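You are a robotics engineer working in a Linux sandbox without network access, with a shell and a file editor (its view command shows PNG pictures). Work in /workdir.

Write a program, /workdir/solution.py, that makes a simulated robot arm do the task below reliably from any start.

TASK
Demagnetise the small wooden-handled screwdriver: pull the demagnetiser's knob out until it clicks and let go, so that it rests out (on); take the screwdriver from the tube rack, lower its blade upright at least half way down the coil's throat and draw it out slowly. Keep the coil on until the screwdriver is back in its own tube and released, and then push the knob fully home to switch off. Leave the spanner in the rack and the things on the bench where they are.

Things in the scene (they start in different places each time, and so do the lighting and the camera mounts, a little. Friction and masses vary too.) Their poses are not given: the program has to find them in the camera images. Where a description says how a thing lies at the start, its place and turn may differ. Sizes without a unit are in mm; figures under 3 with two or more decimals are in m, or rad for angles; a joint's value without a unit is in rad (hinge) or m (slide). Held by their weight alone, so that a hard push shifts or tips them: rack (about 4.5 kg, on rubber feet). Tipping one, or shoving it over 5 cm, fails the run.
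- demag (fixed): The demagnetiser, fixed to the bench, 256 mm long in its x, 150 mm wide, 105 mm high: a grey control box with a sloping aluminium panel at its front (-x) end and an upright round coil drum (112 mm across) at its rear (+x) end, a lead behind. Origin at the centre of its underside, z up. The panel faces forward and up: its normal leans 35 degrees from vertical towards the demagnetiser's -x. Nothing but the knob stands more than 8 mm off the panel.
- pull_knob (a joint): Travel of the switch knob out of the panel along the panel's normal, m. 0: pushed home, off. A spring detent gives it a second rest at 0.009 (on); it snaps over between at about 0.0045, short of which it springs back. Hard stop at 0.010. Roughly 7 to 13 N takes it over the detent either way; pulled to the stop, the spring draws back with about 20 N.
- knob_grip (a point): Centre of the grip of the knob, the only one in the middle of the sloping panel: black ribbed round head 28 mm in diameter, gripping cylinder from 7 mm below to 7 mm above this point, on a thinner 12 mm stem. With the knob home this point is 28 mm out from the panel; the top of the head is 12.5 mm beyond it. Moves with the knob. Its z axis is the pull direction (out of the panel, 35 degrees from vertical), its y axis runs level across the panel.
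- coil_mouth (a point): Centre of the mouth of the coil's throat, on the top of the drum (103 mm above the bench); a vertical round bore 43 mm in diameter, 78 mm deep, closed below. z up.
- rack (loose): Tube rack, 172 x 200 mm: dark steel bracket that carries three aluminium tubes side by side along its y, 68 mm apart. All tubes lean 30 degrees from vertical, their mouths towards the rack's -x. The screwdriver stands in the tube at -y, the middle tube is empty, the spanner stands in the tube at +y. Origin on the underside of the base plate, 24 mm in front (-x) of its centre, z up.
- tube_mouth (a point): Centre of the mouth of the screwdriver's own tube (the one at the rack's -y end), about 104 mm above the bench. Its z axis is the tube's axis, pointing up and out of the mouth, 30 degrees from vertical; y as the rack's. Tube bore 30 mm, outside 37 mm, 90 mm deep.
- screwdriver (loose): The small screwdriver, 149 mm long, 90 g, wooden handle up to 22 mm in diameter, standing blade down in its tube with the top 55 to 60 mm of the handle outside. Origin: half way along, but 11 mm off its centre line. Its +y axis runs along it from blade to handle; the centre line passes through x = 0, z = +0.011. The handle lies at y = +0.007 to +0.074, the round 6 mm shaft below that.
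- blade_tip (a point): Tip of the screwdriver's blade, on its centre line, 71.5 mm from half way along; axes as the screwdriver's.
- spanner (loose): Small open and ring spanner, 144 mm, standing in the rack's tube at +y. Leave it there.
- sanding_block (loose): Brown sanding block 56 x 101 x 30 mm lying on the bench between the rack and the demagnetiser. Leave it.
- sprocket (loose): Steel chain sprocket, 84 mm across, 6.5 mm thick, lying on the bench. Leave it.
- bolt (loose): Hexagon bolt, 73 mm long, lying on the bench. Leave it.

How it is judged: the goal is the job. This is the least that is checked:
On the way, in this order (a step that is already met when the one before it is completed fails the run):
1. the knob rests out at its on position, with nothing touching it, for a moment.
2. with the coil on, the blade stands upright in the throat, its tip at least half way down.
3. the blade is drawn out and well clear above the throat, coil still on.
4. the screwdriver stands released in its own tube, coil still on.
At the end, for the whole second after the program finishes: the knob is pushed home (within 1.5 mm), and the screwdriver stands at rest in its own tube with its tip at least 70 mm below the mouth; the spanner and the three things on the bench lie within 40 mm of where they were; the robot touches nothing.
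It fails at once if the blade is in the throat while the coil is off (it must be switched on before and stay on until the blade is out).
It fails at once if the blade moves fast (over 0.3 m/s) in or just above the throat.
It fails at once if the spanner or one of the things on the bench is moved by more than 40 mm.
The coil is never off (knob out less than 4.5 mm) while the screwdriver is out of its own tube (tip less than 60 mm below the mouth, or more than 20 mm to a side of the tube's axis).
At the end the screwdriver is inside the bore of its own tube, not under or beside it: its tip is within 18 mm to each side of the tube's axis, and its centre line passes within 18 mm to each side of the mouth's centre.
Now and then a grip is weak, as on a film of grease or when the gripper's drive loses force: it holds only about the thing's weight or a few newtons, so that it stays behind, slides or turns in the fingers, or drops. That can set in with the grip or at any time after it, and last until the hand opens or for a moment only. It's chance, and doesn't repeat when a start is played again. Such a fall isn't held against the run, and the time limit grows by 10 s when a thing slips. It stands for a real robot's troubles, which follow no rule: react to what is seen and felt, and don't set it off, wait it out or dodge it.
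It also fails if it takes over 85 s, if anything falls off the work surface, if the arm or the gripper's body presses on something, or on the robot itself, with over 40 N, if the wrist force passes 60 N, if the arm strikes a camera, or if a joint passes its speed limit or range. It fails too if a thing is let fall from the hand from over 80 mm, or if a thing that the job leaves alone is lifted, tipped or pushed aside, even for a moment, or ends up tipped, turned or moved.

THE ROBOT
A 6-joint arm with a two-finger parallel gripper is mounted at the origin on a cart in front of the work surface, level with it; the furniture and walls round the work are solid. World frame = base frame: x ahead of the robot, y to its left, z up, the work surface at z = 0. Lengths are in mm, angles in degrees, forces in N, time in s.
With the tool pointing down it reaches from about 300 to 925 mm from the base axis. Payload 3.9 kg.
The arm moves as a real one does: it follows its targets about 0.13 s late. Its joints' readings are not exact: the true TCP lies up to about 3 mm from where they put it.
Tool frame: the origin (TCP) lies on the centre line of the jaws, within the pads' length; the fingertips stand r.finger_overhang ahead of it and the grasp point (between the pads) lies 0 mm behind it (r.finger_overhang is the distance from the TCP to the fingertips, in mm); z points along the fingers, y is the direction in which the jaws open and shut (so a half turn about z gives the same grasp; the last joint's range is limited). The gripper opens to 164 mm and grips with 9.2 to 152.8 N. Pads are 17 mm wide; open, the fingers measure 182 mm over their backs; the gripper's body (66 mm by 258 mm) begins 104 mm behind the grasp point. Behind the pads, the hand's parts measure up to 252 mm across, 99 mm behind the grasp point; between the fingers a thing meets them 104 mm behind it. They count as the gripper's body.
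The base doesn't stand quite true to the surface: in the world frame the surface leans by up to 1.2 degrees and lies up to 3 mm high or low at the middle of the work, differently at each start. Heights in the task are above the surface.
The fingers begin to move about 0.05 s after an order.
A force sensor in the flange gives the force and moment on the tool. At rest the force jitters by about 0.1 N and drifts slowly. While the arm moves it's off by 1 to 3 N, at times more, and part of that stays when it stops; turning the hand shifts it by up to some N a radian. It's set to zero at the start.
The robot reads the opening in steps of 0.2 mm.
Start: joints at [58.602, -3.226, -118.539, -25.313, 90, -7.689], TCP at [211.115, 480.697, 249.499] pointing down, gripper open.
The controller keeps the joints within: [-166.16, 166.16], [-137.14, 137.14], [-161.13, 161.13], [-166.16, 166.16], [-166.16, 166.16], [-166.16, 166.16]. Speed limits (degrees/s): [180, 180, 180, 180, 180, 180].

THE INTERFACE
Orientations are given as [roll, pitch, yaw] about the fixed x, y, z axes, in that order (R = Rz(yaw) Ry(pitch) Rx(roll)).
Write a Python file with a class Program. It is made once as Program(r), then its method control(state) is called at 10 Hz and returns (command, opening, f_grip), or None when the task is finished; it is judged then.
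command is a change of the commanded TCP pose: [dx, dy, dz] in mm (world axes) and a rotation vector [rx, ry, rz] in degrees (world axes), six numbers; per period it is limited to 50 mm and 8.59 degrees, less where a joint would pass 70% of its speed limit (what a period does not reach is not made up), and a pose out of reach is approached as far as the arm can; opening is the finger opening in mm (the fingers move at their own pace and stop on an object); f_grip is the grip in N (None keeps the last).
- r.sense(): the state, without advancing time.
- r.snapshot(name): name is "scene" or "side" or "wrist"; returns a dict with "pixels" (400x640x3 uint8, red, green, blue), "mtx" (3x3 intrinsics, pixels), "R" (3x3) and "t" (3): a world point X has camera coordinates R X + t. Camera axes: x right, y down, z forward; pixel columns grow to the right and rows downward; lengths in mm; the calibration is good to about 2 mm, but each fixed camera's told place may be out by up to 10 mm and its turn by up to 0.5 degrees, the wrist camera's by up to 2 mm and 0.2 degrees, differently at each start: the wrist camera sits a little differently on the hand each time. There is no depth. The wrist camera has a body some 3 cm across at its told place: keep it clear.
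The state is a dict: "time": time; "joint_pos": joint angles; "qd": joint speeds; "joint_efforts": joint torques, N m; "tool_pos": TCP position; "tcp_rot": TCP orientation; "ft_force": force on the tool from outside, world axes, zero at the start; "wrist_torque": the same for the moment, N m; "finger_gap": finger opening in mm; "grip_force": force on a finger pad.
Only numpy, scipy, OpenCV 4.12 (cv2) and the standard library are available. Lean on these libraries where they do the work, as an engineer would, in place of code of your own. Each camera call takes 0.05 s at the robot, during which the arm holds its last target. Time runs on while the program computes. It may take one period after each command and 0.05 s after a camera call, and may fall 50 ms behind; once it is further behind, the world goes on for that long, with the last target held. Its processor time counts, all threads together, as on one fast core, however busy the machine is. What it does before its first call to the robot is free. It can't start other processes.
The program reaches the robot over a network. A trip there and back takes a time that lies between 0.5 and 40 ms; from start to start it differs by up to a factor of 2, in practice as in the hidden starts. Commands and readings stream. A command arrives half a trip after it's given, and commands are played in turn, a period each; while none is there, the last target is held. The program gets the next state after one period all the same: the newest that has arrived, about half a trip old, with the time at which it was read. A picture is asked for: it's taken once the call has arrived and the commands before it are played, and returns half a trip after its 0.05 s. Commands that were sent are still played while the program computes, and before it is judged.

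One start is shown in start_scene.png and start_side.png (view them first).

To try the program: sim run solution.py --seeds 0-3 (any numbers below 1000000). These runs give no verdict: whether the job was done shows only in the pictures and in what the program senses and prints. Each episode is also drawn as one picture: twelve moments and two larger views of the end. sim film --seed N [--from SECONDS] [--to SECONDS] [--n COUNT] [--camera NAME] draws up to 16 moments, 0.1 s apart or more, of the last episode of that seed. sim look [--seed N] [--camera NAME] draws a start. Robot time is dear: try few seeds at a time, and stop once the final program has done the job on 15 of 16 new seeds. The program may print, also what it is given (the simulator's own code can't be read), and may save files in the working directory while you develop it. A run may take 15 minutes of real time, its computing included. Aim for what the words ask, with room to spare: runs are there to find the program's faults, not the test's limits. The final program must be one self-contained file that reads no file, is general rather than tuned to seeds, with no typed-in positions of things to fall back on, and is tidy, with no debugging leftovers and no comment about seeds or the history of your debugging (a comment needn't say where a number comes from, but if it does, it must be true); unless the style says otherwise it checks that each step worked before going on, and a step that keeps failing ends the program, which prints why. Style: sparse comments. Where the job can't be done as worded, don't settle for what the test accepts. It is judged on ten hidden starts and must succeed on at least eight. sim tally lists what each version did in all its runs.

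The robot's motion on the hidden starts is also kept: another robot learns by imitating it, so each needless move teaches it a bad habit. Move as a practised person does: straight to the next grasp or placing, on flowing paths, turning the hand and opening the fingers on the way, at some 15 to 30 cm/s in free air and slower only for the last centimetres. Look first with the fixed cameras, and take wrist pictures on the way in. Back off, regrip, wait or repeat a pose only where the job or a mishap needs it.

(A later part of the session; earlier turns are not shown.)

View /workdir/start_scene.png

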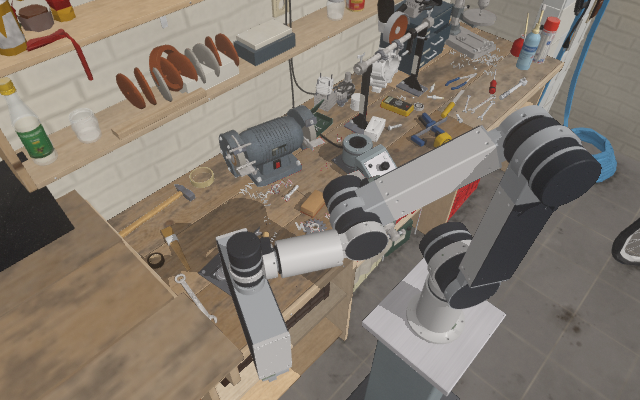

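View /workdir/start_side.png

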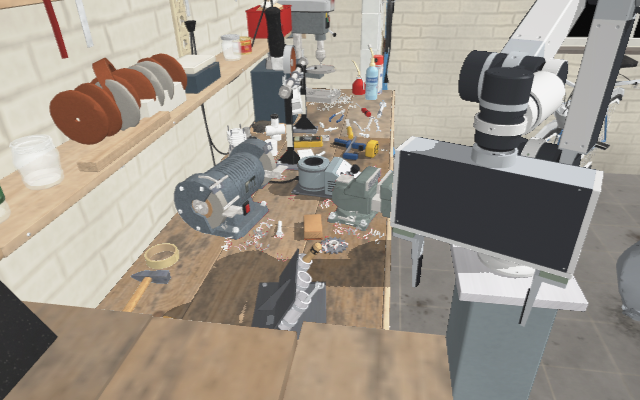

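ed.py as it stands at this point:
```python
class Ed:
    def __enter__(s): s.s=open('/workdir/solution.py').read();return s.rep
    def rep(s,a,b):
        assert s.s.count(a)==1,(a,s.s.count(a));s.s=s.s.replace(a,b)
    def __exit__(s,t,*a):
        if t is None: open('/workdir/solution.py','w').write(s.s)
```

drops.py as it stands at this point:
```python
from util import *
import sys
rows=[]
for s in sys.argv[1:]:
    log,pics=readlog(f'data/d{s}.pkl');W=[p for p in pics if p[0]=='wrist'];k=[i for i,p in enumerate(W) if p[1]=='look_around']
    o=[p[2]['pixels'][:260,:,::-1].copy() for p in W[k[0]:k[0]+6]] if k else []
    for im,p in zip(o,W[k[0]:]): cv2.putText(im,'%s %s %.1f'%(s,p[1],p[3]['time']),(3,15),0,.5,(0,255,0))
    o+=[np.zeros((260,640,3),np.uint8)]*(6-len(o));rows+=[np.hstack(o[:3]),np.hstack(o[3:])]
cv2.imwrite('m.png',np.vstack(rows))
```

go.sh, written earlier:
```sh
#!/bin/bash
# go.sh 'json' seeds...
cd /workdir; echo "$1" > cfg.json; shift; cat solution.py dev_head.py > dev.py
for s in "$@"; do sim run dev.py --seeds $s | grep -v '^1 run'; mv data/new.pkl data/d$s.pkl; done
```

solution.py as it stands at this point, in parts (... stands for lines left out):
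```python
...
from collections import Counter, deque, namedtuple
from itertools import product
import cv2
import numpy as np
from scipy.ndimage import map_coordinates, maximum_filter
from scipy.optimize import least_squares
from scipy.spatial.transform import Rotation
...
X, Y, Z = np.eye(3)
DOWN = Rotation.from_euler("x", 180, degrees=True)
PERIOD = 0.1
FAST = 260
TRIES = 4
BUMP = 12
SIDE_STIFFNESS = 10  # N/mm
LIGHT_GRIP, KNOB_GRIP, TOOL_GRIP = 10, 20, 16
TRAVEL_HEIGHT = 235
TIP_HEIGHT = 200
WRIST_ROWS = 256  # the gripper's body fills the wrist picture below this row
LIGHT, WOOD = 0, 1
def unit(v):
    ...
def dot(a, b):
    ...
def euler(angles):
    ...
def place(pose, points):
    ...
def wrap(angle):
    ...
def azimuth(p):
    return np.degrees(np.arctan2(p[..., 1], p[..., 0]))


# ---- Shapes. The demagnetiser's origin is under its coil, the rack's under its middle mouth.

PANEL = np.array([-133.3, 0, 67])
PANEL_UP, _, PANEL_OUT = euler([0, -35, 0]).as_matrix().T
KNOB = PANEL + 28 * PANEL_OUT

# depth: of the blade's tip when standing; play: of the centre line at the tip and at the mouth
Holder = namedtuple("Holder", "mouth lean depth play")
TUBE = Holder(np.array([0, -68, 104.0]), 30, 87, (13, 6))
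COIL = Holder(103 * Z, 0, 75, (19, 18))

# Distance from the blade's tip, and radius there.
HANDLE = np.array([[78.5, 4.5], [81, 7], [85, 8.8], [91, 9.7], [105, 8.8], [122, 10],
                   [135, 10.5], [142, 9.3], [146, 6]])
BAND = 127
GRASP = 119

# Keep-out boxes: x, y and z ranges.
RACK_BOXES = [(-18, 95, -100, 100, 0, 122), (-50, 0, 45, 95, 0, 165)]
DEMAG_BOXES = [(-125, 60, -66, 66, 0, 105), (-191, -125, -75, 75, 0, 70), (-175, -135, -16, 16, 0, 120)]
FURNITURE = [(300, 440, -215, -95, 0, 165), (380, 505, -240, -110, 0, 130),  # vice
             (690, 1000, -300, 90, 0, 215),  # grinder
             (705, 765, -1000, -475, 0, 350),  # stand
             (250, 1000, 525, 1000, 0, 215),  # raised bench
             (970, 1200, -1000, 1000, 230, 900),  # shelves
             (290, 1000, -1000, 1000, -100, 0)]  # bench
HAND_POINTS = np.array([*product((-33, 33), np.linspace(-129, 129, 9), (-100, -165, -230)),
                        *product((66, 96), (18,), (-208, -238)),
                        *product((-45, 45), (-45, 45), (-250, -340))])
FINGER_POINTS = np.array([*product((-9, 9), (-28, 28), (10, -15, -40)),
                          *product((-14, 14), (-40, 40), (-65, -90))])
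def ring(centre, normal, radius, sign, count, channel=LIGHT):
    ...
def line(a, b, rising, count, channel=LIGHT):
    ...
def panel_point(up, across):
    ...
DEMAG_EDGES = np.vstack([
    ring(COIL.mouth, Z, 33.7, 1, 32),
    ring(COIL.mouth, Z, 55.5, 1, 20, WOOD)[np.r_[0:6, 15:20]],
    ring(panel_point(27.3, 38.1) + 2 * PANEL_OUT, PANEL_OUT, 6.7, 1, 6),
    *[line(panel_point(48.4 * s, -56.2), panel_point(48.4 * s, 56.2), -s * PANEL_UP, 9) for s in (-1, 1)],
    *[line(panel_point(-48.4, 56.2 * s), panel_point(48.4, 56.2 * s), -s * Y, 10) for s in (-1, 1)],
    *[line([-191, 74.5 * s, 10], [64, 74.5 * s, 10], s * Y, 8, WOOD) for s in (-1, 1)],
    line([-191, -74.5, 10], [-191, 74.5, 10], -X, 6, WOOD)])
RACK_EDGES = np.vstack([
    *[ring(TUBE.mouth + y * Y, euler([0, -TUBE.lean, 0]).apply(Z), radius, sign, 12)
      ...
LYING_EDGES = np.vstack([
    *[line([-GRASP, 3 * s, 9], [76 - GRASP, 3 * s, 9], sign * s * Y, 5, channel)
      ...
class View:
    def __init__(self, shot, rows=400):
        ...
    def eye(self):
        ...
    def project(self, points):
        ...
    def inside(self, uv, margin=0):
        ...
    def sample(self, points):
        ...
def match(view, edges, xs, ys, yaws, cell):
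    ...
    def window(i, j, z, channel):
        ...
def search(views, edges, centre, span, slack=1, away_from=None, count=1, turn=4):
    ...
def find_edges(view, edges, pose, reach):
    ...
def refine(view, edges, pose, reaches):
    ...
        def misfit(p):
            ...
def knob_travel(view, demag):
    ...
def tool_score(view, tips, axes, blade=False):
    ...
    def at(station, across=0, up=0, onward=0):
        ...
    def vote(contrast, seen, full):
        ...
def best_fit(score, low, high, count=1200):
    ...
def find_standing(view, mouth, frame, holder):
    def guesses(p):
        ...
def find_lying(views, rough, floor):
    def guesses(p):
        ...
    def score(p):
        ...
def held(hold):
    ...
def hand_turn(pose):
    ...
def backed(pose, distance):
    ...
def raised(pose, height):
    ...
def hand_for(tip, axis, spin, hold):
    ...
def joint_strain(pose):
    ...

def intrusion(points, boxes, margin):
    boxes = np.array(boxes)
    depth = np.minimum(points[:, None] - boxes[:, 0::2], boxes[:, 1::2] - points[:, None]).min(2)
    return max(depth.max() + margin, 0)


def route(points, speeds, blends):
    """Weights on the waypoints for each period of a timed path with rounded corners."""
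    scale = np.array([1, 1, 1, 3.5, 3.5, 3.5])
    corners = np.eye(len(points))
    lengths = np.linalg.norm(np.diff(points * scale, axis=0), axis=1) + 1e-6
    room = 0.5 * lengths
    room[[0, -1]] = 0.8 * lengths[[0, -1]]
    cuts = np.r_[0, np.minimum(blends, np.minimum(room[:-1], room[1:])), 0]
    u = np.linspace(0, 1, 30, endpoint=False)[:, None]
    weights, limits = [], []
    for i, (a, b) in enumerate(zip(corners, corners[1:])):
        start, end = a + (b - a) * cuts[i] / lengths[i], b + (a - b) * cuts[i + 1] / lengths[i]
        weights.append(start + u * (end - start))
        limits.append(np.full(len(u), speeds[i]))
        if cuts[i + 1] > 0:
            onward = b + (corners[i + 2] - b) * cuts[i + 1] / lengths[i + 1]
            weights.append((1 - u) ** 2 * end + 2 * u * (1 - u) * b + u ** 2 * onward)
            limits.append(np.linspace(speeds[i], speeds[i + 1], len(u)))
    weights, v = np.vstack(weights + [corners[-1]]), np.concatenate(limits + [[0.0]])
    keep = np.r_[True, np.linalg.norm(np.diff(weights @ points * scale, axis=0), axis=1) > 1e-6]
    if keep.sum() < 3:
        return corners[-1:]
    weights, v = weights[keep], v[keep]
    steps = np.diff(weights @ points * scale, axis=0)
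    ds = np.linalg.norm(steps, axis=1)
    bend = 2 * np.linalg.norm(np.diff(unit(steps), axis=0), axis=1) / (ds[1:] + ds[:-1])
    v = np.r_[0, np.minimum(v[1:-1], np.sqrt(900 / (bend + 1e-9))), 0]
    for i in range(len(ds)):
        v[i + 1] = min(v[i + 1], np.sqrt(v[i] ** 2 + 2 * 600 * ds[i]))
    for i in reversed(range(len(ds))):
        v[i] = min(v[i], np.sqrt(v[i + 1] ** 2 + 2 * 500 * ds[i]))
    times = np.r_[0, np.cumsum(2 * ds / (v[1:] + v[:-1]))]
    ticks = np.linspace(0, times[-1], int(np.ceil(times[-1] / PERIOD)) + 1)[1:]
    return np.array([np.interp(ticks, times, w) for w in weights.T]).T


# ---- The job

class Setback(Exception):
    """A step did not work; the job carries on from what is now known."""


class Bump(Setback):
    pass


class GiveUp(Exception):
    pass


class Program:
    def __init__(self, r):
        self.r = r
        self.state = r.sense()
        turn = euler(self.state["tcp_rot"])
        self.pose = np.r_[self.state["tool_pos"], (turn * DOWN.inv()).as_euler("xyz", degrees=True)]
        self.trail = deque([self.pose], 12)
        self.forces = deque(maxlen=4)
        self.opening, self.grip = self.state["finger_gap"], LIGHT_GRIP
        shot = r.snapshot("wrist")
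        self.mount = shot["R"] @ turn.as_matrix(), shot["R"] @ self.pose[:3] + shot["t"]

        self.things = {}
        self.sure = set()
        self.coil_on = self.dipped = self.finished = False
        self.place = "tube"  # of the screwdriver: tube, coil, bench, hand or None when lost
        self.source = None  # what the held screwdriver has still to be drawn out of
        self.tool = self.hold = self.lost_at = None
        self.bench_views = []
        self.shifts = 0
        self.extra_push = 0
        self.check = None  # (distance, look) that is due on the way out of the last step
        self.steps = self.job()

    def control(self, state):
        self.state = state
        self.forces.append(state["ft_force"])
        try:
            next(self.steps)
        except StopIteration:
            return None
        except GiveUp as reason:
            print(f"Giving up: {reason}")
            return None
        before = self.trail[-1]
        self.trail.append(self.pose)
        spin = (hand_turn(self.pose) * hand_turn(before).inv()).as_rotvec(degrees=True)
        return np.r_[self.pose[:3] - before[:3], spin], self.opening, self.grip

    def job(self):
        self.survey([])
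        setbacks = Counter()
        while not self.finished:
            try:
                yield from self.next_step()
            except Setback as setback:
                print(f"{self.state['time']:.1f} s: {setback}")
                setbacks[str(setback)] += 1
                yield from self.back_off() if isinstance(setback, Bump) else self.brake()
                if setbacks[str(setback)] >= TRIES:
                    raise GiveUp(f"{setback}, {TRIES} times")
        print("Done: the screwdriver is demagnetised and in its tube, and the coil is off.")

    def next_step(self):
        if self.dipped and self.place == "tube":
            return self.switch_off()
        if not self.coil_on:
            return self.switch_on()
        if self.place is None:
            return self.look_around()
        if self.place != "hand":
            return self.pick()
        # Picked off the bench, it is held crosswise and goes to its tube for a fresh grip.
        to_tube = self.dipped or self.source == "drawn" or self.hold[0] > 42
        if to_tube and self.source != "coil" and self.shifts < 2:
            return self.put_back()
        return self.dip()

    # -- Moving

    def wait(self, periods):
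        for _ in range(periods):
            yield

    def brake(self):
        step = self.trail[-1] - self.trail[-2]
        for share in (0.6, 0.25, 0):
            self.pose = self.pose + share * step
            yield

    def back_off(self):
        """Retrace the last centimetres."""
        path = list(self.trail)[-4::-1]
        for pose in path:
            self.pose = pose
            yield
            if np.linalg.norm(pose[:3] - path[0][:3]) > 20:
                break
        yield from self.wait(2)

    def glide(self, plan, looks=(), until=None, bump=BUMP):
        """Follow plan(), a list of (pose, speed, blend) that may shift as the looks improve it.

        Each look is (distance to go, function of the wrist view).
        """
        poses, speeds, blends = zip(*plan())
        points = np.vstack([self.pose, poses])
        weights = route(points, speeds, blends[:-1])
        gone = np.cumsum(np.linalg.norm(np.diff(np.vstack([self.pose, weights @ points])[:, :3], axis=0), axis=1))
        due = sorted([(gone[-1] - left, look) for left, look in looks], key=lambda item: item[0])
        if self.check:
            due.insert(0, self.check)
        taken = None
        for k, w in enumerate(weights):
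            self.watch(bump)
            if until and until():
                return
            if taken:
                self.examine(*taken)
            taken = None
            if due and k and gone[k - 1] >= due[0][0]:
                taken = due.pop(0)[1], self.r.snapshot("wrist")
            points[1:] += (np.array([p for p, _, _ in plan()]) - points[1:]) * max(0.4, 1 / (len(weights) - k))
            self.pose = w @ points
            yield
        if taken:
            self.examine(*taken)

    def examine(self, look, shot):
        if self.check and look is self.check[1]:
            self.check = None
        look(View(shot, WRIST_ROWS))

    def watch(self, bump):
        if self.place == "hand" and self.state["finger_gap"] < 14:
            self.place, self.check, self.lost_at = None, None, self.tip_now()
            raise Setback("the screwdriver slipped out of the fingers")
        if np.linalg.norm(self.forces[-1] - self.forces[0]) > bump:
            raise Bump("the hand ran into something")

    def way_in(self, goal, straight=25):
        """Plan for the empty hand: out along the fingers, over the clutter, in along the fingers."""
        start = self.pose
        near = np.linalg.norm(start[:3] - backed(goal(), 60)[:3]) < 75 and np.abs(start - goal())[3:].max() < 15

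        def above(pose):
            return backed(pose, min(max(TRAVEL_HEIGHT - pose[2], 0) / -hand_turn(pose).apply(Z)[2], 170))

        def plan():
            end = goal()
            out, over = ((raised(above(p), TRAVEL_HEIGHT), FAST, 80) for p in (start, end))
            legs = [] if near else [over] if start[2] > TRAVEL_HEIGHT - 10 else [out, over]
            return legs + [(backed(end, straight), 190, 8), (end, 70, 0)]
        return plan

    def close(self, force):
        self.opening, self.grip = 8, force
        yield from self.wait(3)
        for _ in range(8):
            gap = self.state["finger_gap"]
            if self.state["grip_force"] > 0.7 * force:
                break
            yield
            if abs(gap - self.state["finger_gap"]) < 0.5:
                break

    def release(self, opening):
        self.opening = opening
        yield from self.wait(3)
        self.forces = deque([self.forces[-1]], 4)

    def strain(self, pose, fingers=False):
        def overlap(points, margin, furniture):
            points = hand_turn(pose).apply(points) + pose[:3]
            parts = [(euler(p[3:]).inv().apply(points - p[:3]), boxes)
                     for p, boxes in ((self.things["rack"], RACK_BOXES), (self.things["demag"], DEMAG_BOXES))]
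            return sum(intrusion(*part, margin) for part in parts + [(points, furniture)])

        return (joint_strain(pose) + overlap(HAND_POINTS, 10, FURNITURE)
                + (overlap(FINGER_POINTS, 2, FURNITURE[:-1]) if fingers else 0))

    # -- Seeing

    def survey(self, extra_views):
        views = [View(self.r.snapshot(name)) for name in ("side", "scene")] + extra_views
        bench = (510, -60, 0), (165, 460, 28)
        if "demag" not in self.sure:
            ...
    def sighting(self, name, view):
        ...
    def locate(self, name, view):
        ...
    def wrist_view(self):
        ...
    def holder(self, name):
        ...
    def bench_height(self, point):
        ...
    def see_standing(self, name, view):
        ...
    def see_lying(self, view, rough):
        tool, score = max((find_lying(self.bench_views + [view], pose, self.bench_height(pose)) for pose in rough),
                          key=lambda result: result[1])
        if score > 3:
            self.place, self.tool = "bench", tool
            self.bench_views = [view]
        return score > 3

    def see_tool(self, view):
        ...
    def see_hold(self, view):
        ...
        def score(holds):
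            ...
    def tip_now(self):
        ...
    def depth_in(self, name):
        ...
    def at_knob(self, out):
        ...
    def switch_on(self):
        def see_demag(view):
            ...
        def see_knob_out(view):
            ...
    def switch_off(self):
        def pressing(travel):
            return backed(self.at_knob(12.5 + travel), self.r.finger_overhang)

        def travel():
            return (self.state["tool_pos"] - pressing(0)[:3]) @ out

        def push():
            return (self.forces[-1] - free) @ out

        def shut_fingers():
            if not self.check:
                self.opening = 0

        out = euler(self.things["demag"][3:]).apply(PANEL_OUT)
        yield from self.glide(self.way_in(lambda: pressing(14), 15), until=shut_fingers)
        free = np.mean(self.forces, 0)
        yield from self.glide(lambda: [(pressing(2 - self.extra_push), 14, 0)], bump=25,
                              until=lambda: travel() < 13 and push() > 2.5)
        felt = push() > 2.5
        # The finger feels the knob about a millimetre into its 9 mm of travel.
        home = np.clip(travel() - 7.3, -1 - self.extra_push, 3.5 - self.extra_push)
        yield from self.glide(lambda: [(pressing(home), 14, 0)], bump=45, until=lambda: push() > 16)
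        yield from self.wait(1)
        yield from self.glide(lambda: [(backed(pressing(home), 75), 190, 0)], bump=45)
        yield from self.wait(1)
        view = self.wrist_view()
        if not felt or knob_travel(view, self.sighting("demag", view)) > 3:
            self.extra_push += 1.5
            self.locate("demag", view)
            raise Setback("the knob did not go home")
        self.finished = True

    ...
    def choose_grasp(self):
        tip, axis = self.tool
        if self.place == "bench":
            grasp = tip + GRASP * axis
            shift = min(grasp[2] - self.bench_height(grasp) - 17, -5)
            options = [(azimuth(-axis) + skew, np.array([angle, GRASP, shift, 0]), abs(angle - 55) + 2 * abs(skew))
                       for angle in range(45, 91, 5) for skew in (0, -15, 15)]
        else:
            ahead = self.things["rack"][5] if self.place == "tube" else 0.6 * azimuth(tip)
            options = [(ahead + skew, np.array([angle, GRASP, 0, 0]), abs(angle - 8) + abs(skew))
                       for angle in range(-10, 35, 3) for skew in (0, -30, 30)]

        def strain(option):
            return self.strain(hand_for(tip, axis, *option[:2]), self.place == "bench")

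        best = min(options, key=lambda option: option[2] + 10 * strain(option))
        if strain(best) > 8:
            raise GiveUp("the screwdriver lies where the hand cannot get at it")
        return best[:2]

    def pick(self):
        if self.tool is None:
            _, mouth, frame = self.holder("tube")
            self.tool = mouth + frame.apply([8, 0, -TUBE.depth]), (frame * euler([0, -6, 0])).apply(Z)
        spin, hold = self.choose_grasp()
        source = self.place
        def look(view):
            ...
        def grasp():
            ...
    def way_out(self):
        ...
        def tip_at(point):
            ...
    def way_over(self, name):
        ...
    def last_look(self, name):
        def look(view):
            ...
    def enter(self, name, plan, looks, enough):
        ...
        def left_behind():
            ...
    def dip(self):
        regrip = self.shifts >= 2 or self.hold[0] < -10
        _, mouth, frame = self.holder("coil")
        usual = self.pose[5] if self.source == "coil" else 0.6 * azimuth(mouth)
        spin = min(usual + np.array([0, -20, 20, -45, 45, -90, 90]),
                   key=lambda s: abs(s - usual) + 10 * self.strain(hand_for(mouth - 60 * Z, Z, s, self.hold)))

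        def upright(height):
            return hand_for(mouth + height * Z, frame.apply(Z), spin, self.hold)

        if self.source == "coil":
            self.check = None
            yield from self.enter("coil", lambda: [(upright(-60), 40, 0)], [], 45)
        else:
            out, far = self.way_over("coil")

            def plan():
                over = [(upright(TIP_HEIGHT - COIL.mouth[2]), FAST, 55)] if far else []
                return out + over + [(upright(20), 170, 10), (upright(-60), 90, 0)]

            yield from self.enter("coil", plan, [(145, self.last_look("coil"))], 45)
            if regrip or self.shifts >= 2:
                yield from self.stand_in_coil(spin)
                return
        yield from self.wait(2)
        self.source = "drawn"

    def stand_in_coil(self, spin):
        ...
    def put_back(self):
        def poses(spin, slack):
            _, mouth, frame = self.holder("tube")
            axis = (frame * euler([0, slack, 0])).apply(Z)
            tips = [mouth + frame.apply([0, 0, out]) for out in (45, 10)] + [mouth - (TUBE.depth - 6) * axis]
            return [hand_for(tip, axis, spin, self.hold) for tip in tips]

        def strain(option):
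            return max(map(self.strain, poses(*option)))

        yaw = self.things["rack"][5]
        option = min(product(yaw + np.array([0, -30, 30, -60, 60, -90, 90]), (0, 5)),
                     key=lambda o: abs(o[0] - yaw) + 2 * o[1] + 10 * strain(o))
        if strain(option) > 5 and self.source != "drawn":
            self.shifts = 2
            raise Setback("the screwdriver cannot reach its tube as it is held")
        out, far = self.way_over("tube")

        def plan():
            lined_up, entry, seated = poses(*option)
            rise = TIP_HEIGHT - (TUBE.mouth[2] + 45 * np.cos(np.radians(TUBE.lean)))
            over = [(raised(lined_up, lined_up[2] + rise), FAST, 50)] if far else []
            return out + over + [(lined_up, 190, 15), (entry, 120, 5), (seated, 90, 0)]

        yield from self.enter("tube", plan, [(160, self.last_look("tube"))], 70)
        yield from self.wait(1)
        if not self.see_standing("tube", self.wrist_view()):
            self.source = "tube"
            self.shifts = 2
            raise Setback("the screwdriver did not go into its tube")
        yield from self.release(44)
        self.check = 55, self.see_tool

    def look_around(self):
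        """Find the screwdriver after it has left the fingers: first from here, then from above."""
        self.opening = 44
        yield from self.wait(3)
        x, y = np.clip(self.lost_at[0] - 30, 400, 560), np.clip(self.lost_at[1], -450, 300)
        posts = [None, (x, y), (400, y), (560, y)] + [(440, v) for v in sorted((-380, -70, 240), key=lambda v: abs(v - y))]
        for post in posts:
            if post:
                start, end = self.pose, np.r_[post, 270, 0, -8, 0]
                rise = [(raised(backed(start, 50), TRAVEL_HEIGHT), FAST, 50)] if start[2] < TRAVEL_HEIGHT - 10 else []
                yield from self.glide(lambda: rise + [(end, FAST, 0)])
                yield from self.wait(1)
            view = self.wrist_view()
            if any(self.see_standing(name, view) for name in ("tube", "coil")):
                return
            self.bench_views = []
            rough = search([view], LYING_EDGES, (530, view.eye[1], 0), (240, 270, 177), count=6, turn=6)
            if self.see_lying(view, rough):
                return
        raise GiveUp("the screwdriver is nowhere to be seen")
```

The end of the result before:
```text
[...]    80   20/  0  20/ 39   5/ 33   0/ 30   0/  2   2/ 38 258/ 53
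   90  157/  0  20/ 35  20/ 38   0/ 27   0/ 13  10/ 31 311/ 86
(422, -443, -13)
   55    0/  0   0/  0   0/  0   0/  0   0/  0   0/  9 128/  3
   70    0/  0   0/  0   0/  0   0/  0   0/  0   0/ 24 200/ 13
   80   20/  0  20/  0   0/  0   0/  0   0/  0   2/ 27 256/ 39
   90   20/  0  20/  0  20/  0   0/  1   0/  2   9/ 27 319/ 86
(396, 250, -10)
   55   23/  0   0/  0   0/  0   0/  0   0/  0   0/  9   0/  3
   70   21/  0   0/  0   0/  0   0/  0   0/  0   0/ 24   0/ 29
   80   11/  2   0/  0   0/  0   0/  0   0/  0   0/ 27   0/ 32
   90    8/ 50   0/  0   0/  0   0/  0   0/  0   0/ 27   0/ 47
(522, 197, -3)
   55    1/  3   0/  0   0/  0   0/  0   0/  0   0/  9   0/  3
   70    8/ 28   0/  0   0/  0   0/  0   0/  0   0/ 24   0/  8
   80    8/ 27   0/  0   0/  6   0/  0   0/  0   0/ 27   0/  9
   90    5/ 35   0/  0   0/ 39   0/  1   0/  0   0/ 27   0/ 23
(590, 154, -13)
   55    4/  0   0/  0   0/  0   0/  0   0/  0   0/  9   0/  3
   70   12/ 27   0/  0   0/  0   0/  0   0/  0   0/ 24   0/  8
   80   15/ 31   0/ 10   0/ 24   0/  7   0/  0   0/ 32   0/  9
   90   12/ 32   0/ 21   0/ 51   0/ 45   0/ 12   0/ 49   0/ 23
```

```bash
cd /workdir; python3 - <<'E'
from ed import Ed
with Ed() as rep:
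    rep('''        option = min(product(yaw + np.array([0, -30, 30, -60, 60, -90, 90]), (0, 5)),
                     key=lambda o: abs(o[0] - yaw) + 2 * o[1] + 10 * strain(o))
        if strain(option) > 5 and self.source != "drawn":
            self.shifts = 2
            raise Setback("the screwdriver cannot reach its tube as it is held")
''','''        option = easiest([((yaw + skew, slack), abs(skew) + 2 * abs(slack))
                          for skew in range(-75, 46, 15) for slack in (0, 5, -6)], strain)
        if option is None:
            self.shifts = 2
            raise Setback("the screwdriver cannot reach its tube as it is held")
''')
    rep('''        spin = min(usual + np.array([0, -20, 20, -45, 45, -90, 90]),
                   key=lambda s: abs(s - usual) + 10 * self.strain(hand_for(mouth - 60 * Z, Z, s, self.hold)))
''','''        spin = easiest([(usual + skew, abs(skew)) for skew in range(-90, 91, 15)],
                       lambda spin: self.strain(hand_for(mouth - 60 * Z, Z, spin, self.hold)))
        if spin is None or self.hold[0] > 75:
            raise GiveUp("the screwdriver cannot reach the coil as it is held")
''')
    rep("(azimuth(-axis) + skew, np.array([angle, GRASP, shift, 0]), abs(angle - 55) + 2 * abs(skew))","((azimuth(-axis) + skew, np.array([angle, GRASP, shift, 0])), abs(angle - 55) + 2 * abs(skew))")
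    rep("(ahead + skew, np.array([angle, GRASP, 0, 0]), abs(angle - 8) + abs(skew))","((ahead + skew, np.array([angle, GRASP, 0, 0])), abs(angle - 8) + abs(skew))")
    rep('''
        def strain(option):
            return self.strain(hand_for(tip, axis, *option[:2]), self.place == "bench")

        best = min(options, key=lambda option: option[2] + 10 * strain(option))
        if strain(best) > 8:
            raise GiveUp("the screwdriver lies where the hand cannot get at it")
        return best[:2]
''','''        best = easiest(options, lambda option: self.strain(hand_for(tip, axis, *option), self.place == "bench"))
        if best is None:
            raise GiveUp("the screwdriver lies where the hand cannot get at it")
        return best
''')
    rep('''def route(points''','''def easiest(options, strain):
    """Of the (option, cost) pairs, the cheapest without strain; else the least strained, if tolerable."""
    strained = []
    for option, _ in sorted(options, key=lambda pair: pair[1]):
        strained.append((strain(option), option))
        if strained[-1][0] == 0:
            break
    least, option = min(strained, key=lambda pair: pair[0])
    return option if least < 8 else None


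def route(points''')
    rep('''        if not self.see_standing("tube", self.wrist_view()):
            self.source = "tube"
            self.shifts = 2
            raise Setback("the screwdriver did not go into its tube")
''','''        view = self.wrist_view()
        if not self.see_standing("tube", view):
            if self.see_hold(view) > 8:
                self.source, self.shifts = "tube", 2
                raise Setback("the screwdriver did not go into its tube")
            self.place, self.tool = "tube", (self.tip_now(), self.holder("tube")[2].apply(Z))
''')
    rep('''        x, y = np.clip(self.lost_at[0] - 30, 400, 560), np.clip(self.lost_at[1], -450, 300)
        posts = [None, (x, y), (400, y), (560, y)] + [(440, v) for v in sorted((-380, -70, 240), key=lambda v: abs(v - y))]
        for post in posts:
''','''        y = np.clip(self.lost_at[1], -450, 300)
        along_bench = [(400, v) for v in sorted((-400, -60, 260), key=lambda v: abs(v - y))]
        for post in [None, (370, y), (560, y)] + along_bench:
''')
    rep('''(530, view.eye[1], 0), (240, 270, 177), count=6, turn=6)''','''(520, np.clip(view.eye[1], -300, 220), 0), (225, 270, 177),
                           count=8, turn=6)''')
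    rep('''        tool, score = max((find_lying(self.bench_views + [view], pose, self.bench_height(pose)) for pose in rough),
                          key=lambda result: result[1])
        if score > 3:
            self.place, self.tool = "bench", tool
            self.bench_views = [view]
        return score > 3
''','''        found = [find_lying(self.bench_views + [view], pose, self.bench_height(pose))
                 for pose in rough if self.overlap(pose[None, :3] + 15 * Z, 0, FURNITURE) == 0]
        tool, score = max(found, key=lambda result: result[1], default=(None, 0))
        if score > 3.3:
            self.place, self.tool = "bench", tool
            self.bench_views = [view]
        return score > 3.3
''')
    a=open('solution.py').read();i=a.index('    def strain(self, pose');j=a.index('    # -- Seeing')
    rep(a[i:j],'''    def overlap(self, points, margin, furniture):
        total = intrusion(points, furniture, margin)
        for pose, boxes in ((self.things["rack"], RACK_BOXES), (self.things["demag"], DEMAG_BOXES)):
            total += intrusion(euler(pose[3:]).inv().apply(points - pose[:3]), boxes, margin)
        return total

    def strain(self, pose, fingers=False):
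        turn = hand_turn(pose)
        total = joint_strain(pose) + self.overlap(turn.apply(HAND_POINTS) + pose[:3], 10, FURNITURE + [BENCH])
        return total + (self.overlap(turn.apply(FINGER_POINTS) + pose[:3], 2, FURNITURE) if fingers else 0)

''')
    rep('''230, 900),  # shelves
             (290, 1000, -1000, 1000, -100, 0)]  # bench
''','''230, 900)]  # shelves
BENCH = (290, 1000, -1000, 1000, -100, 0)
''')
E
./go.sh '{"v":1,"force":["dip",3.0,0.25,26]}' 4 22;  ./go.sh '{"v":1,"force":["dip",1.6,0.25,26]}' 14; ./go.sh '{"v":1,"force":["put_back",3.1,0.25,26]}' 33 15; python3 drops.py 4 22 14 33 15
```

View /workdir/m.png

```text
seed 4: ran (26.29 s, 0.49 s of it while the program computed)
  peaks (forces smoothed over 0.04 s; joint_speed as a share of its limit): {'wrist_N': 18.93, 'joint_speed': 0.34}
  printed:
    0.1 switch_on tube None
    4.9 pick tube None
    9.8 dip hand tube
        hold dip [  8.4 117.7  -0.   -0.6] moved 1.7
    FORCED ['dip', 3.0, 0.25, 26] 12.9167
    13.4 s: the screwdriver slipped out of the fingers
    13.7 look_around None None
        find_lying ([array([536.7,  48.1,   8.8]), array([-0.6,  0.8,  0. ])], np.float64(4.282718406960554))
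        find_lying ([array([674.1,  55.9,  10.5]), array([ 0.1, -1. ,  0. ])], np.float64(3.1597785728986056))
    14.0 pick bench None
        find_lying ([array([539.5,  49.1,  10.8]), array([-0.6,  0.8,  0. ])], np.float64(4.005754271149199))
        find_lying ([array([540.6,  48.6,  10.2]), array([-0.6,  0.8,  0. ])], np.float64(4.538483918048383))
    18.9 put_back hand bench
        hold put_back [ 94.1 118.8  -6.4  -0.2] moved 8.9
        hold put_back [ 95.8 118.9  -5.9  -0.4] moved 4.1
        hold put_back [125.8 110.1  -6.6  -1.2] moved 58.9
    24.6 s: the screwdriver did not go into its tube
    25.0 dip hand tube
    Giving up: the screwdriver cannot reach the coil as it is held
seed 4 drawn, picture: /workdir/pics/film_60_4.png
seed 22: ran (50.43 s, 3.73 s of it while the program computed)
  peaks (forces smoothed over 0.04 s; joint_speed as a share of its limit): {'wrist_N': 9.48, 'joint_speed': 0.42}
  printed:
    0.1 switch_on tube None
    6.5 pick tube None
    10.4 dip hand tube
        hold dip [  8.6 118.5  -0.5  -0.5] moved 1.1
    FORCED ['dip', 3.0, 0.25, 26] 13.4833
        hold dip [  8.9 121.8   1.    0.6] moved 4.1
    14.0 s: the screwdriver slipped out of the fingers
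    14.3 look_around None None
        find_lying ([array([ 668.6, -186. ,   35.3]), array([ 0.1, -1. ,  0. ])], np.float64(3.10915195183442))
        find_lying ([array([ 731.1, -431.5,    8.7]), array([-0.,  1.,  0.])], np.float64(3.022539981038885))
        find_lying ([array([ 691.7, -434.8,    9.4]), array([-0.,  1.,  0.])], np.float64(2.8189413180412353))
        find_lying ([array([ 726.7, -430.2,    8.8]), array([0.1, 1. , 0. ])], np.float64(3.097481090070878))
        find_lying ([array([ 661.5, -185.1,   36.3]), array([ 0.2, -1. , -0. ])], np.float64(2.9778636575601407))
        find_lying ([array([ 729.9, -429.9,    9.2]), array([0., 1., 0.])], np.float64(3.0507916758674))
        find_lying ([array([ 657.7, -184.7,   38.1]), array([ 0.1, -1. ,  0. ])], np.float64(2.8293277733515696))
        find_lying ([array([ 334.2, -554.9,    8.2]), array([0., 1., 0.])], np.float64(3.6248577062561176))
    19.7 pick bench None
    22.1 s: the screwdriver is not to be seen at the bench
    22.4 look_around None None
        find_lying ([array([ 439.9, -397.9,   12.6]), array([-1., -0.,  0.])], np.float64(3.1613248403101153))
        find_lying ([array([ 729.3, -434.2,    9. ]), array([0., 1., 0.])], np.float64(2.984200393799065))
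        find_lying ([array([ 672.8, -182.2,   22.5]), array([-0. , -1. , -0.1])], np.float64(2.8843904536154334))
        find_lying ([array([ 335.8, -556.5,   17. ]), array([0., 1., 0.])], np.float64(3.4386656614049893))
    28.7 pick bench None
    31.0 s: the screwdriver is not to be seen at the bench
    31.3 look_around None None
        find_lying ([array([ 442.7, -398.4,   13.1]), array([-1.,  0.,  0.])], np.float64(3.0770028353057133))
        find_lying ([array([ 442.5, -400.2,   19.1]), array([-1. ,  0.1, -0. ])], np.float64(2.97031266625138))
        find_lying ([array([ 456.8, -388.7,  -27.3]), array([-0.9, -0.1,  0.3])], np.float64(2.8503322046171453))
        find_lying ([array([ 728.9, -433.7,    8.7]), array([0.1, 1. , 0. ])], np.float64(2.993582566911578))
        find_lying ([array([ 672.5, -182.1,   22.7]), array([-0. , -1. , -0.1])], np.float64(2.883739989915973))
        find_lying ([array([ 332.6, -555.7,    2.4]), array([0. , 1. , 0.1])], np.float64(3.4755386706033713))
    37.5 pick bench None
    39.9 s: the screwdriver is not to be seen at the bench
    40.2 look_around None None
        find_lying ([array([ 440.3, -403.1,   30.8]), array([-1., -0.,  0.])], np.float64(3.10594459979903))
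        find_lying ([array([ 248.7, -389.7,   38.6]), array([ 1. , -0.2,  0. ])], np.float64(3.0669534364911715))
        find_lying ([array([ 726.2, -433.7,    9.3]), array([0.1, 1. , 0. ])], np.float64(2.9861196210208156))
        find_lying ([array([ 672.2, -181.8,   20. ]), array([-0. , -1. , -0.1])], np.float64(2.8927308954278272))
        find_lying ([array([ 333.4, -556.2,    6.6]), array([0. , 1. , 0.1])], np.float64(3.601261143275058))
    46.4 pick bench None
    48.8 s: the screwdriver is not to be seen at the bench
    Giving up: the screwdriver is not to be seen at the bench, 4 times
seed 22 drawn, picture: /workdir/pics/film_61_22.png
seed 14: ran (25.35 s, 1.33 s of it while the program computed)
  peaks (forces smoothed over 0.04 s; joint_speed as a share of its limit): {'wrist_N': 10.01, 'joint_speed': 0.35}
  printed:
    0.1 switch_on tube None
    6.7 pick tube None
    10.6 dip hand tube
        hold dip [  9.3 117.8  -0.2  -0.6] moved 2.9
    FORCED ['dip', 1.6, 0.25, 26] 12.2333
    12.7 s: the screwdriver slipped out of the fingers
    13.0 look_around None None
    Giving up: the screwdriver is nowhere to be seen
seed 14 drawn, picture: /workdir/pics/film_62_14.png
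seed 33: ran (21.97 s, 0.44 s of it while the program computed)
  peaks (forces smoothed over 0.04 s; joint_speed as a share of its limit): {'wrist_N': 9.47, 'joint_speed': 0.39}
  printed:
    0.1 switch_on tube None
    6.7 pick tube None
    10.9 dip hand tube
        hold dip [ 11.7 117.   -0.1  -1.3] moved 2.7
        hold dip [ 11.5 117.   -0.1  -0.6] moved 0.7
    16.1 put_back hand drawn
    FORCED ['put_back', 3.1, 0.25, 26] 19.2417
    19.7 s: the screwdriver slipped out of the fingers
    20.0 look_around None None
        find_lying ([array([ 648.4, -141.8,    8.8]), array([-0.9,  0.4,  0. ])], np.float64(4.6408360077530615))
    20.3 pick bench None
    Giving up: the screwdriver lies where the hand cannot get at it
seed 33 drawn, picture: /workdir/pics/film_63_33.png
seed 15: stopped at 46.51 s: the arm or the gripper's body pressed on something with over 40 N (46.51 s, 0.64 s of it while the program computed)
  peaks (forces smoothed over 0.04 s; joint_speed as a share of its limit): {'wrist_N': 46.05, 'joint_speed': 0.53}
  printed:
    0.1 switch_on tube None
    4.8 pick tube None
    9.9 dip hand tube
        hold dip [ 10.6 117.9  -0.8  -2.6] moved 5.4
        hold dip [ 10.4 118.3  -1.1  -2.6] moved 0.8
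    15.9 put_back hand drawn
    FORCED ['put_back', 3.1, 0.25, 26] 19.0667
    19.6 s: the screwdriver slipped out of the fingers
    19.9 look_around None None
        find_lying ([array([545.4, 115.3,  11.9]), array([-0.8, -0.7,  0. ])], np.float64(4.507285524030492))
    20.2 pick bench None
        find_lying ([array([544.9, 113.8,  14.8]), array([-0.8, -0.7, -0. ])], np.float64(4.300598152868072))
        find_lying ([array([545.4, 112. ,  22.4]), array([-0.8, -0.6, -0.1])], np.float64(4.837911363554395))
    24.7 put_back hand bench
        hold put_back [ 77.1 119.   -6.2  -1. ] moved 4.6
        hold put_back [ 77.2 118.9  -5.6  -1.2] moved 0.9
    29.2 s: the hand ran into something
    29.7 put_back hand None
        hold put_back [ 56.1 115.2  -6.6  -2.9] moved 44.5
    30.0 s: the screwdriver moved in the fingers
    30.3 put_back hand None
        hold put_back [ 55.2 115.1  -6.8  -3. ] moved 1.9
        hold put_back [ 72.4 108.7  -7.   -3.5] moved 33.5
    32.4 s: the screwdriver did not go into its tube
    32.7 dip hand tube
        hold dip [ 53.8 113.9  -7.5  -3.3] moved 36.4
    37.4 s: the screwdriver moved in the fingers
    37.7 dip hand None
        hold dip [ 53.4 114.1  -7.   -3.2] moved 0.4
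    43.8 pick coil None
    44.2 s: the screwdriver is not to be seen at the coil
    44.5 look_around None None
        find_lying ([array([650.5,   5.5,  21.7]), array([-1. ,  0.3, -0.1])], np.float64(3.959398746733342))
    44.8 pick bench None
    46.5 s: the hand ran into something
seed 15 drawn, picture: /workdir/pics/film_64_15.png
```

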